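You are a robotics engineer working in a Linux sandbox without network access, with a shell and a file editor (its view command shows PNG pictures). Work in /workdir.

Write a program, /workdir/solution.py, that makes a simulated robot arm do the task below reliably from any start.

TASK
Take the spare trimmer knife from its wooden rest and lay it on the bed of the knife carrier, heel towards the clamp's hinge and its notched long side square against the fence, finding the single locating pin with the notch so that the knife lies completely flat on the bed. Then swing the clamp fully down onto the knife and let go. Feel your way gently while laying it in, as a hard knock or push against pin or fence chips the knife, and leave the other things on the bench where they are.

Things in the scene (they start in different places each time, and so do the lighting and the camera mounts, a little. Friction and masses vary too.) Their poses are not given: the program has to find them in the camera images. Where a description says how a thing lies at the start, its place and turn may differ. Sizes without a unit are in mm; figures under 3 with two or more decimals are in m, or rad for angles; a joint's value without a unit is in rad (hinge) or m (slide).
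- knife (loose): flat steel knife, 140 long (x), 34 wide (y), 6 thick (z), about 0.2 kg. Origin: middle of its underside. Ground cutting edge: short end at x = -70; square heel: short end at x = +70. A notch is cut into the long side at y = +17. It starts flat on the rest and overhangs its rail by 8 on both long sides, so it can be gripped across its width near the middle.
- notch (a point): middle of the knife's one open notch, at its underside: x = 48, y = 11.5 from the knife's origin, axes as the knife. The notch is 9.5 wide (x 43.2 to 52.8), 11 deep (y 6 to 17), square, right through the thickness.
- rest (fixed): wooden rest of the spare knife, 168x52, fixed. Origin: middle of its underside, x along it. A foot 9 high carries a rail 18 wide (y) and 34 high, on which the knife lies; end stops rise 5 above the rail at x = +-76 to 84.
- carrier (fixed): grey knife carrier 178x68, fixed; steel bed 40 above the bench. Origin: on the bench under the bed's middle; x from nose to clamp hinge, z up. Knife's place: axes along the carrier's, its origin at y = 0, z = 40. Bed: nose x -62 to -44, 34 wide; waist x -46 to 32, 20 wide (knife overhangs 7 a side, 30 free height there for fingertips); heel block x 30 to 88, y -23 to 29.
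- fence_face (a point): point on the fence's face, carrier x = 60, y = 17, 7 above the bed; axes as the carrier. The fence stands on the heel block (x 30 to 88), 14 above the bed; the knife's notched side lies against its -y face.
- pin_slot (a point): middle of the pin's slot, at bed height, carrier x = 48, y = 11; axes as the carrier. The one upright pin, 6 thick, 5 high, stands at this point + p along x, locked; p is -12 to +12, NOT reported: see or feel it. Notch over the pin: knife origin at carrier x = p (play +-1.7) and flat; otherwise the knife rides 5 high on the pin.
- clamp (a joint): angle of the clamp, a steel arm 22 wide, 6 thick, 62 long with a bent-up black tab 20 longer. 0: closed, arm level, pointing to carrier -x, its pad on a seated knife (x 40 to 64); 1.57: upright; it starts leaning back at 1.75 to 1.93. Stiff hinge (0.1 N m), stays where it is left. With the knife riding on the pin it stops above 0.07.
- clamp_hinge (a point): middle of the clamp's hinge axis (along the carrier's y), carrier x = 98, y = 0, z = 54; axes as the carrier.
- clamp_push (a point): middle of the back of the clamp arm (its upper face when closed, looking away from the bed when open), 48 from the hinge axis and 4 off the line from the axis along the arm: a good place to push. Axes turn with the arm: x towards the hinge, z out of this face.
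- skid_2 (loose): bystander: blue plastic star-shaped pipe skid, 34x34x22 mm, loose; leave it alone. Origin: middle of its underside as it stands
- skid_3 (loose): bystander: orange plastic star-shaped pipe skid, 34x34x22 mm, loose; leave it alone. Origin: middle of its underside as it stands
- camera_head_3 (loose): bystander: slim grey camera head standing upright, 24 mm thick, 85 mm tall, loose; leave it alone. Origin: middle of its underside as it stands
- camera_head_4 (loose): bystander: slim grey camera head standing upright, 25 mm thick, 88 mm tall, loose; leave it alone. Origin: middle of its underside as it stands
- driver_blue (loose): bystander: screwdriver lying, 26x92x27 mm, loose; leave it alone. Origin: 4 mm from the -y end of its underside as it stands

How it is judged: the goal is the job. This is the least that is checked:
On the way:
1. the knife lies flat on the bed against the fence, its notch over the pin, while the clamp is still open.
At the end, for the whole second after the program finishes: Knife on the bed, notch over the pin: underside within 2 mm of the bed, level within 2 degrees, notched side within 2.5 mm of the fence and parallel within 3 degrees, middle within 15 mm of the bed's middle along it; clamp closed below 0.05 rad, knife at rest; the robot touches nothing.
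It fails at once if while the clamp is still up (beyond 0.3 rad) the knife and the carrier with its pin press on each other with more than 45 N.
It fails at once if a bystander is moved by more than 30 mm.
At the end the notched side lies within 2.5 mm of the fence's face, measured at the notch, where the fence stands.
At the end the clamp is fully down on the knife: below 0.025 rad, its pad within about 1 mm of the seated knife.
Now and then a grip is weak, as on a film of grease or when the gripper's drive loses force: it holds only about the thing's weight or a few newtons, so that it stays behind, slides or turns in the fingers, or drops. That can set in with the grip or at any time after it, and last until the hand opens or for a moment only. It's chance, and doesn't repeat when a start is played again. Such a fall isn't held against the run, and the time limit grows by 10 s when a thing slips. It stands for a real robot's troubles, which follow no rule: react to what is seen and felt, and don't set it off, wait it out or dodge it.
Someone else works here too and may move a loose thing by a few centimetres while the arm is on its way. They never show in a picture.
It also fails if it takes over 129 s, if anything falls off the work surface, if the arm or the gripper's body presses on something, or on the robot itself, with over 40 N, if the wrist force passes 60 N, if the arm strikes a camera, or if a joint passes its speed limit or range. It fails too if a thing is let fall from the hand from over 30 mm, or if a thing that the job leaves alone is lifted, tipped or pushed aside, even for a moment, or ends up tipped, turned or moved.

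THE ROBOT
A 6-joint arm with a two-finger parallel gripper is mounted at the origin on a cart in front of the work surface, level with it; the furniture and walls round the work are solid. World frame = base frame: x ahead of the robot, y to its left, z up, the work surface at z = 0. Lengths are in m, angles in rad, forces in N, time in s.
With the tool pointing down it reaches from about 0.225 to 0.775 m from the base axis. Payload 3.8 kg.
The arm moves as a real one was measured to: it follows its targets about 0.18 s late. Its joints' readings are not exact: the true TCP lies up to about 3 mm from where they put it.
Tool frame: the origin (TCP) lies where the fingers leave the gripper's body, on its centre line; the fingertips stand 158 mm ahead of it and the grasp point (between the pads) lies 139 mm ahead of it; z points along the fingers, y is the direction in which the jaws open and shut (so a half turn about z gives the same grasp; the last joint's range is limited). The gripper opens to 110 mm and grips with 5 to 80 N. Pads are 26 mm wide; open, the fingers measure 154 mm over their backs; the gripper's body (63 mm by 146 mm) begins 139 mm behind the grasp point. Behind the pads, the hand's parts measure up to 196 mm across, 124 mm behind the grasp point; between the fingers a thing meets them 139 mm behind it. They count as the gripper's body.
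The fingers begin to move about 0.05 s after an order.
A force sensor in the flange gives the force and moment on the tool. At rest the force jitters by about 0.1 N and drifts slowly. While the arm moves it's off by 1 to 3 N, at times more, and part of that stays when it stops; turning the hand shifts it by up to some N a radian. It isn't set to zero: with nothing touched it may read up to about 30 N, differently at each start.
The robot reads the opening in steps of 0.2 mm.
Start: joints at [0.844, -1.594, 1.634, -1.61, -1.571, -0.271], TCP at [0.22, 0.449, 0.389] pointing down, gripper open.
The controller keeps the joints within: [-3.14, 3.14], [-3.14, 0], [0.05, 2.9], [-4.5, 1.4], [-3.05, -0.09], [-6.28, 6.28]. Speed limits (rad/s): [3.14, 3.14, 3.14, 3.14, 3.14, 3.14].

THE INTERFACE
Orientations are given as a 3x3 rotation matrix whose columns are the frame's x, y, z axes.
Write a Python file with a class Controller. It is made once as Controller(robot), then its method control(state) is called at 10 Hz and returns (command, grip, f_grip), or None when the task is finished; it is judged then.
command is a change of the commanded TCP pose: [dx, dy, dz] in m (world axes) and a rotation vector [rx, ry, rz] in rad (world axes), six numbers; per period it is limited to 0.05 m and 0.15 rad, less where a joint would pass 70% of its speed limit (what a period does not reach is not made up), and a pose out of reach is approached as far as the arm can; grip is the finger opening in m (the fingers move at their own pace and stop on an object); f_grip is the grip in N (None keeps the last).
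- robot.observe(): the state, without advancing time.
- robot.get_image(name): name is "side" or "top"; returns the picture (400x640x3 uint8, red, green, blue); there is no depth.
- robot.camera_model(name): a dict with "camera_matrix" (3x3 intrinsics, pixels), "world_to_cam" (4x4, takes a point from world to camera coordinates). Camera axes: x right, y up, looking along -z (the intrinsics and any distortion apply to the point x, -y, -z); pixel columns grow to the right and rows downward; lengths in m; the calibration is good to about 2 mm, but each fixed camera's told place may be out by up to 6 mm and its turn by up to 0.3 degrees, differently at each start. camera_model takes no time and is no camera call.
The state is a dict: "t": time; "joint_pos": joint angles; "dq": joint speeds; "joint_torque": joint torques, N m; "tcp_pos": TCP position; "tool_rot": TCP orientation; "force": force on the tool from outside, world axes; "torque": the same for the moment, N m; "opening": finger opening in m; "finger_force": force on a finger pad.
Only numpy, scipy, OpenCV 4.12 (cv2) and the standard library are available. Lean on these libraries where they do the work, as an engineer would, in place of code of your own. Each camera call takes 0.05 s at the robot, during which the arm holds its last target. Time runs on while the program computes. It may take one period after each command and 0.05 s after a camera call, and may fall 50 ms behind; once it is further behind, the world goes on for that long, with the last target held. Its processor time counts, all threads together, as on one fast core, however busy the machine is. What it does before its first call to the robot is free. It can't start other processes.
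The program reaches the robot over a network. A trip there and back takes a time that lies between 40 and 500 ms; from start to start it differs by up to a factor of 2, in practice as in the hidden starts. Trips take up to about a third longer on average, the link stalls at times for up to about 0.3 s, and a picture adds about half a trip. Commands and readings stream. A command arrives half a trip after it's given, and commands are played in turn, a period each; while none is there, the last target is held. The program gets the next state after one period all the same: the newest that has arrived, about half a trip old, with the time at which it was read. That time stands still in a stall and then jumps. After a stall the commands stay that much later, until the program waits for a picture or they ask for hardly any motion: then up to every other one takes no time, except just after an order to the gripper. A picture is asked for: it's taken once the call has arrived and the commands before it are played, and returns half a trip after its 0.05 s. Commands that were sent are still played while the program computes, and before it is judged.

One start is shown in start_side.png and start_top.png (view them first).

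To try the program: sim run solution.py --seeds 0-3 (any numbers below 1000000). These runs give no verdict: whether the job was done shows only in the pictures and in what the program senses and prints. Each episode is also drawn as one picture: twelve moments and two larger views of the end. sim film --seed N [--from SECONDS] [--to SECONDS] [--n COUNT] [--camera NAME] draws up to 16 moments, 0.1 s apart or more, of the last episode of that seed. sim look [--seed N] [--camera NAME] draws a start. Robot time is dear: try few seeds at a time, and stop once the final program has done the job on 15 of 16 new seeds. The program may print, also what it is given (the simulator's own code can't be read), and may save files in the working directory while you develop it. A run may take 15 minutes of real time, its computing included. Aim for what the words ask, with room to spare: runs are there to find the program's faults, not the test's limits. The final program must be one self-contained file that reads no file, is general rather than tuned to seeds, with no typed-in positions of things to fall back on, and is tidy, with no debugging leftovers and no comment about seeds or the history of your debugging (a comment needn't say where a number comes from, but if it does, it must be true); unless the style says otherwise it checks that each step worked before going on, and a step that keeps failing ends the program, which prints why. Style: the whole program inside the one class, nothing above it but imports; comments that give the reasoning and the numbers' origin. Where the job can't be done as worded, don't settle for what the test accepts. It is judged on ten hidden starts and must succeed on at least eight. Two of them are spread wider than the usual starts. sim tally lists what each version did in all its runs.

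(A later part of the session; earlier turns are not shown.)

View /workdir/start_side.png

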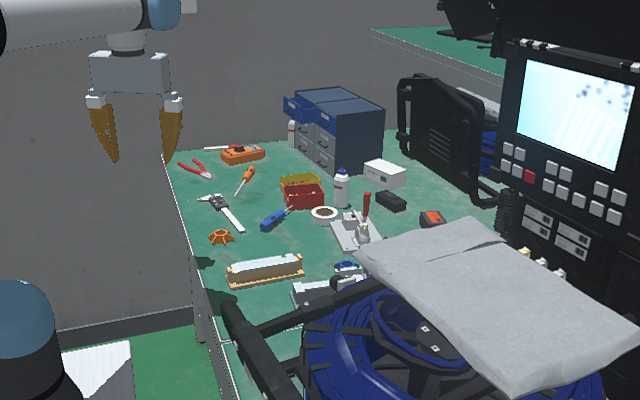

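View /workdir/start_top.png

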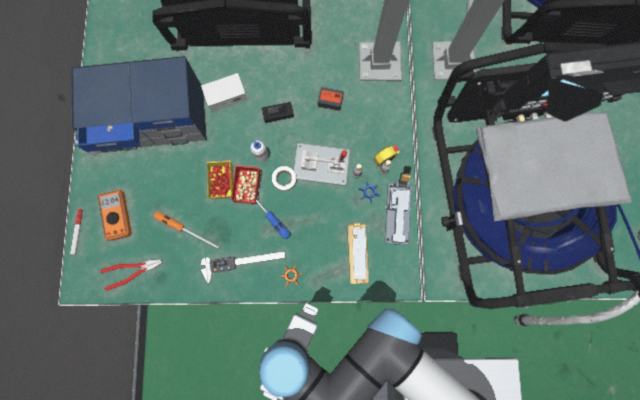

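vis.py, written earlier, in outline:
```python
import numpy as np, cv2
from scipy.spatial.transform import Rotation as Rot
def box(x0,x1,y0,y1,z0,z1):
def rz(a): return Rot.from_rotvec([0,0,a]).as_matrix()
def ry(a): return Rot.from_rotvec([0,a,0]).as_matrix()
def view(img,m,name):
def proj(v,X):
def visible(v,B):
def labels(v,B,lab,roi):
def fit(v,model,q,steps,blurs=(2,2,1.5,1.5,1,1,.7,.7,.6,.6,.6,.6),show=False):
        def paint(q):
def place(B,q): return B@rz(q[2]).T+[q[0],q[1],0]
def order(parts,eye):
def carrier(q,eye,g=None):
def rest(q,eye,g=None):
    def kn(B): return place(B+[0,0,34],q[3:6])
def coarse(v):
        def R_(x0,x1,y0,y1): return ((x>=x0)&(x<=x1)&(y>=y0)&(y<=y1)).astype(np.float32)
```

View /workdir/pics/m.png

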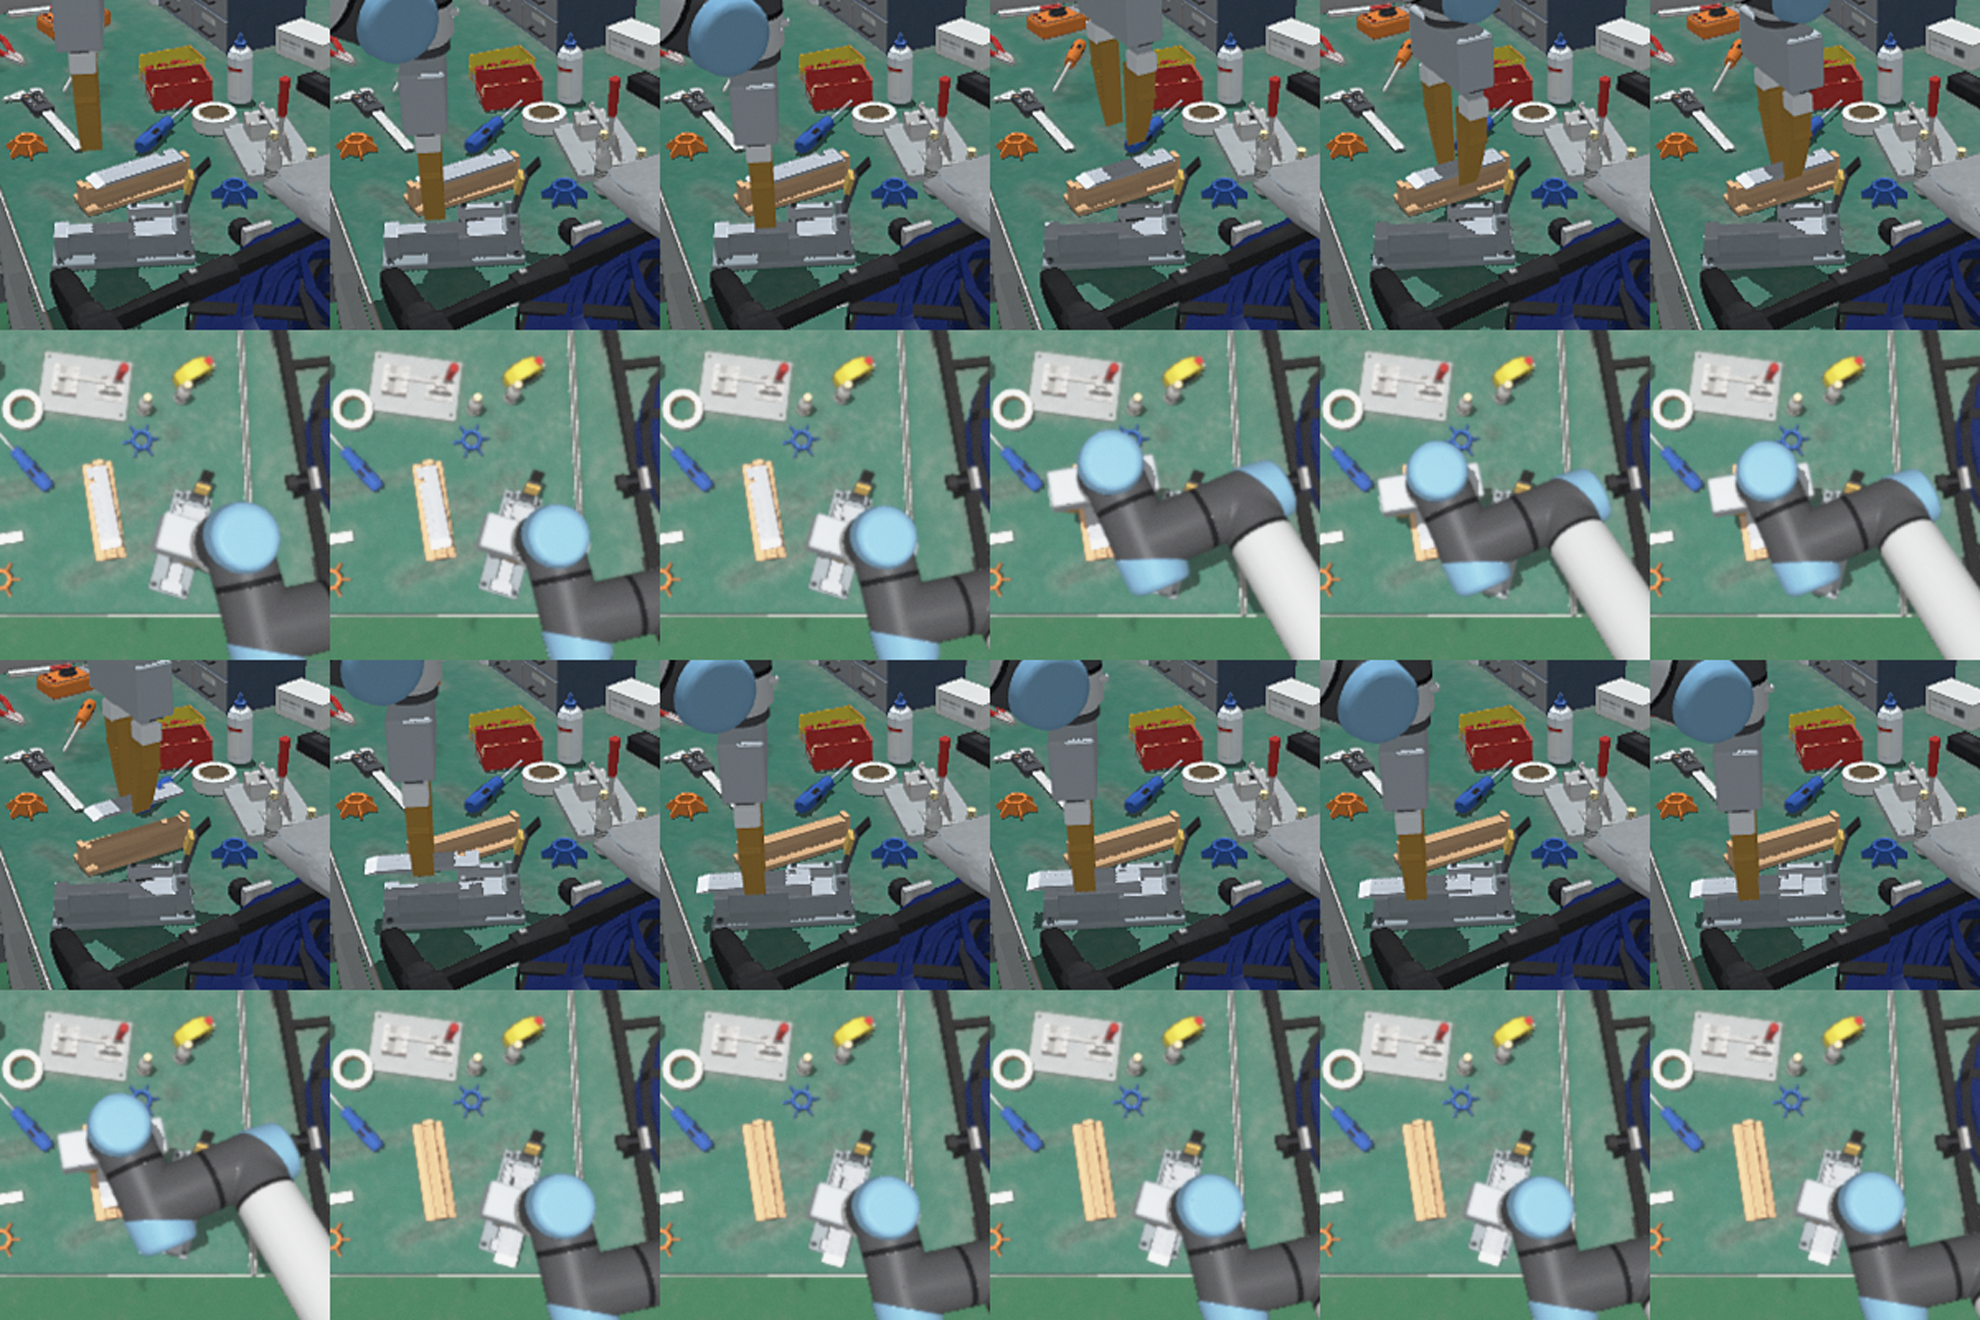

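```bash
cd /workdir; cat > t5.py <<'E'
from vis import *
import pickle
np.set_printoptions(precision=1,suppress=True,linewidth=200)
log,pics=pickle.load(open('exp1.pkl','rb'))
tiles=[]
for i in (0,1,3,4,6,7):
    st,im,m=pics[i];v=view(im['side'],m['side'],'side')
    R=st['tool_rot']@np.diag([-1,1,-1.]);tip=st['tcp_pos']*1000+158*st['tool_rot'][:,2];o=st['opening']*500
    if 15<o<17:o=17
    def model(q):
        w0,w1,t0,t1=q[3:];H=85
        f=np.array([[sx*w,y,z] for sx in(-1,1) for k in (0,1) for z,w,y in((0,w0,o+k*t0),(H,w1,o+k*t1))])
        return np.array([f,f*[1,-1,1]])@R.T+tip+q[:3],[0,1]
    q,c,a=fit(v,model,[0,0,0,13,13,4,20],[1,1,0,1,1,1*(i in(3,4,6)),1*(i in(3,4,6))],blurs=[2,2,1.5,1.5]+[1]*4+[.6]*6,show=True);print(q,c)
    T=np.zeros((160,62,3),np.uint8);z=a[:160,:62];T[:z.shape[0],:z.shape[1]]=z.clip(0,255);tiles.append(T)
cv2.imwrite('pics/m.png',cv2.resize(np.hstack(tiles),None,fx=5,fy=5,interpolation=cv2.INTER_NEAREST)[...,::-1])
im=cv2.imread('start_side.png')[40:175,70:205];cv2.imwrite('pics/m2.png',cv2.resize(im,None,fx=7,fy=7,interpolation=cv2.INTER_NEAREST))
E
python3 t5.py
```

View /workdir/pics/m.png

View /workdir/pics/m2.png

```text
[ 0.3  6.   0.  13.  14.1  4.  20. ] 0.4474750706701836
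[-1.3 -0.1  0.  12.5 13.5  4.  20. ] 0.49549959684414463
[ 2.4  4.6  0.  15.7 22.6  1.8 18.5] 0.42615763135826246
[ 3.1  8.2  0.  15.8 21.6  3.3 22. ] 0.5096155370695489
[ 2.2  9.6  0.  13.3 15.5  5.  34.1] 0.35915075980875627
[ 0.5  6.8  0.  12.6 14.1  4.  20. ] 0.7335372763857703
```

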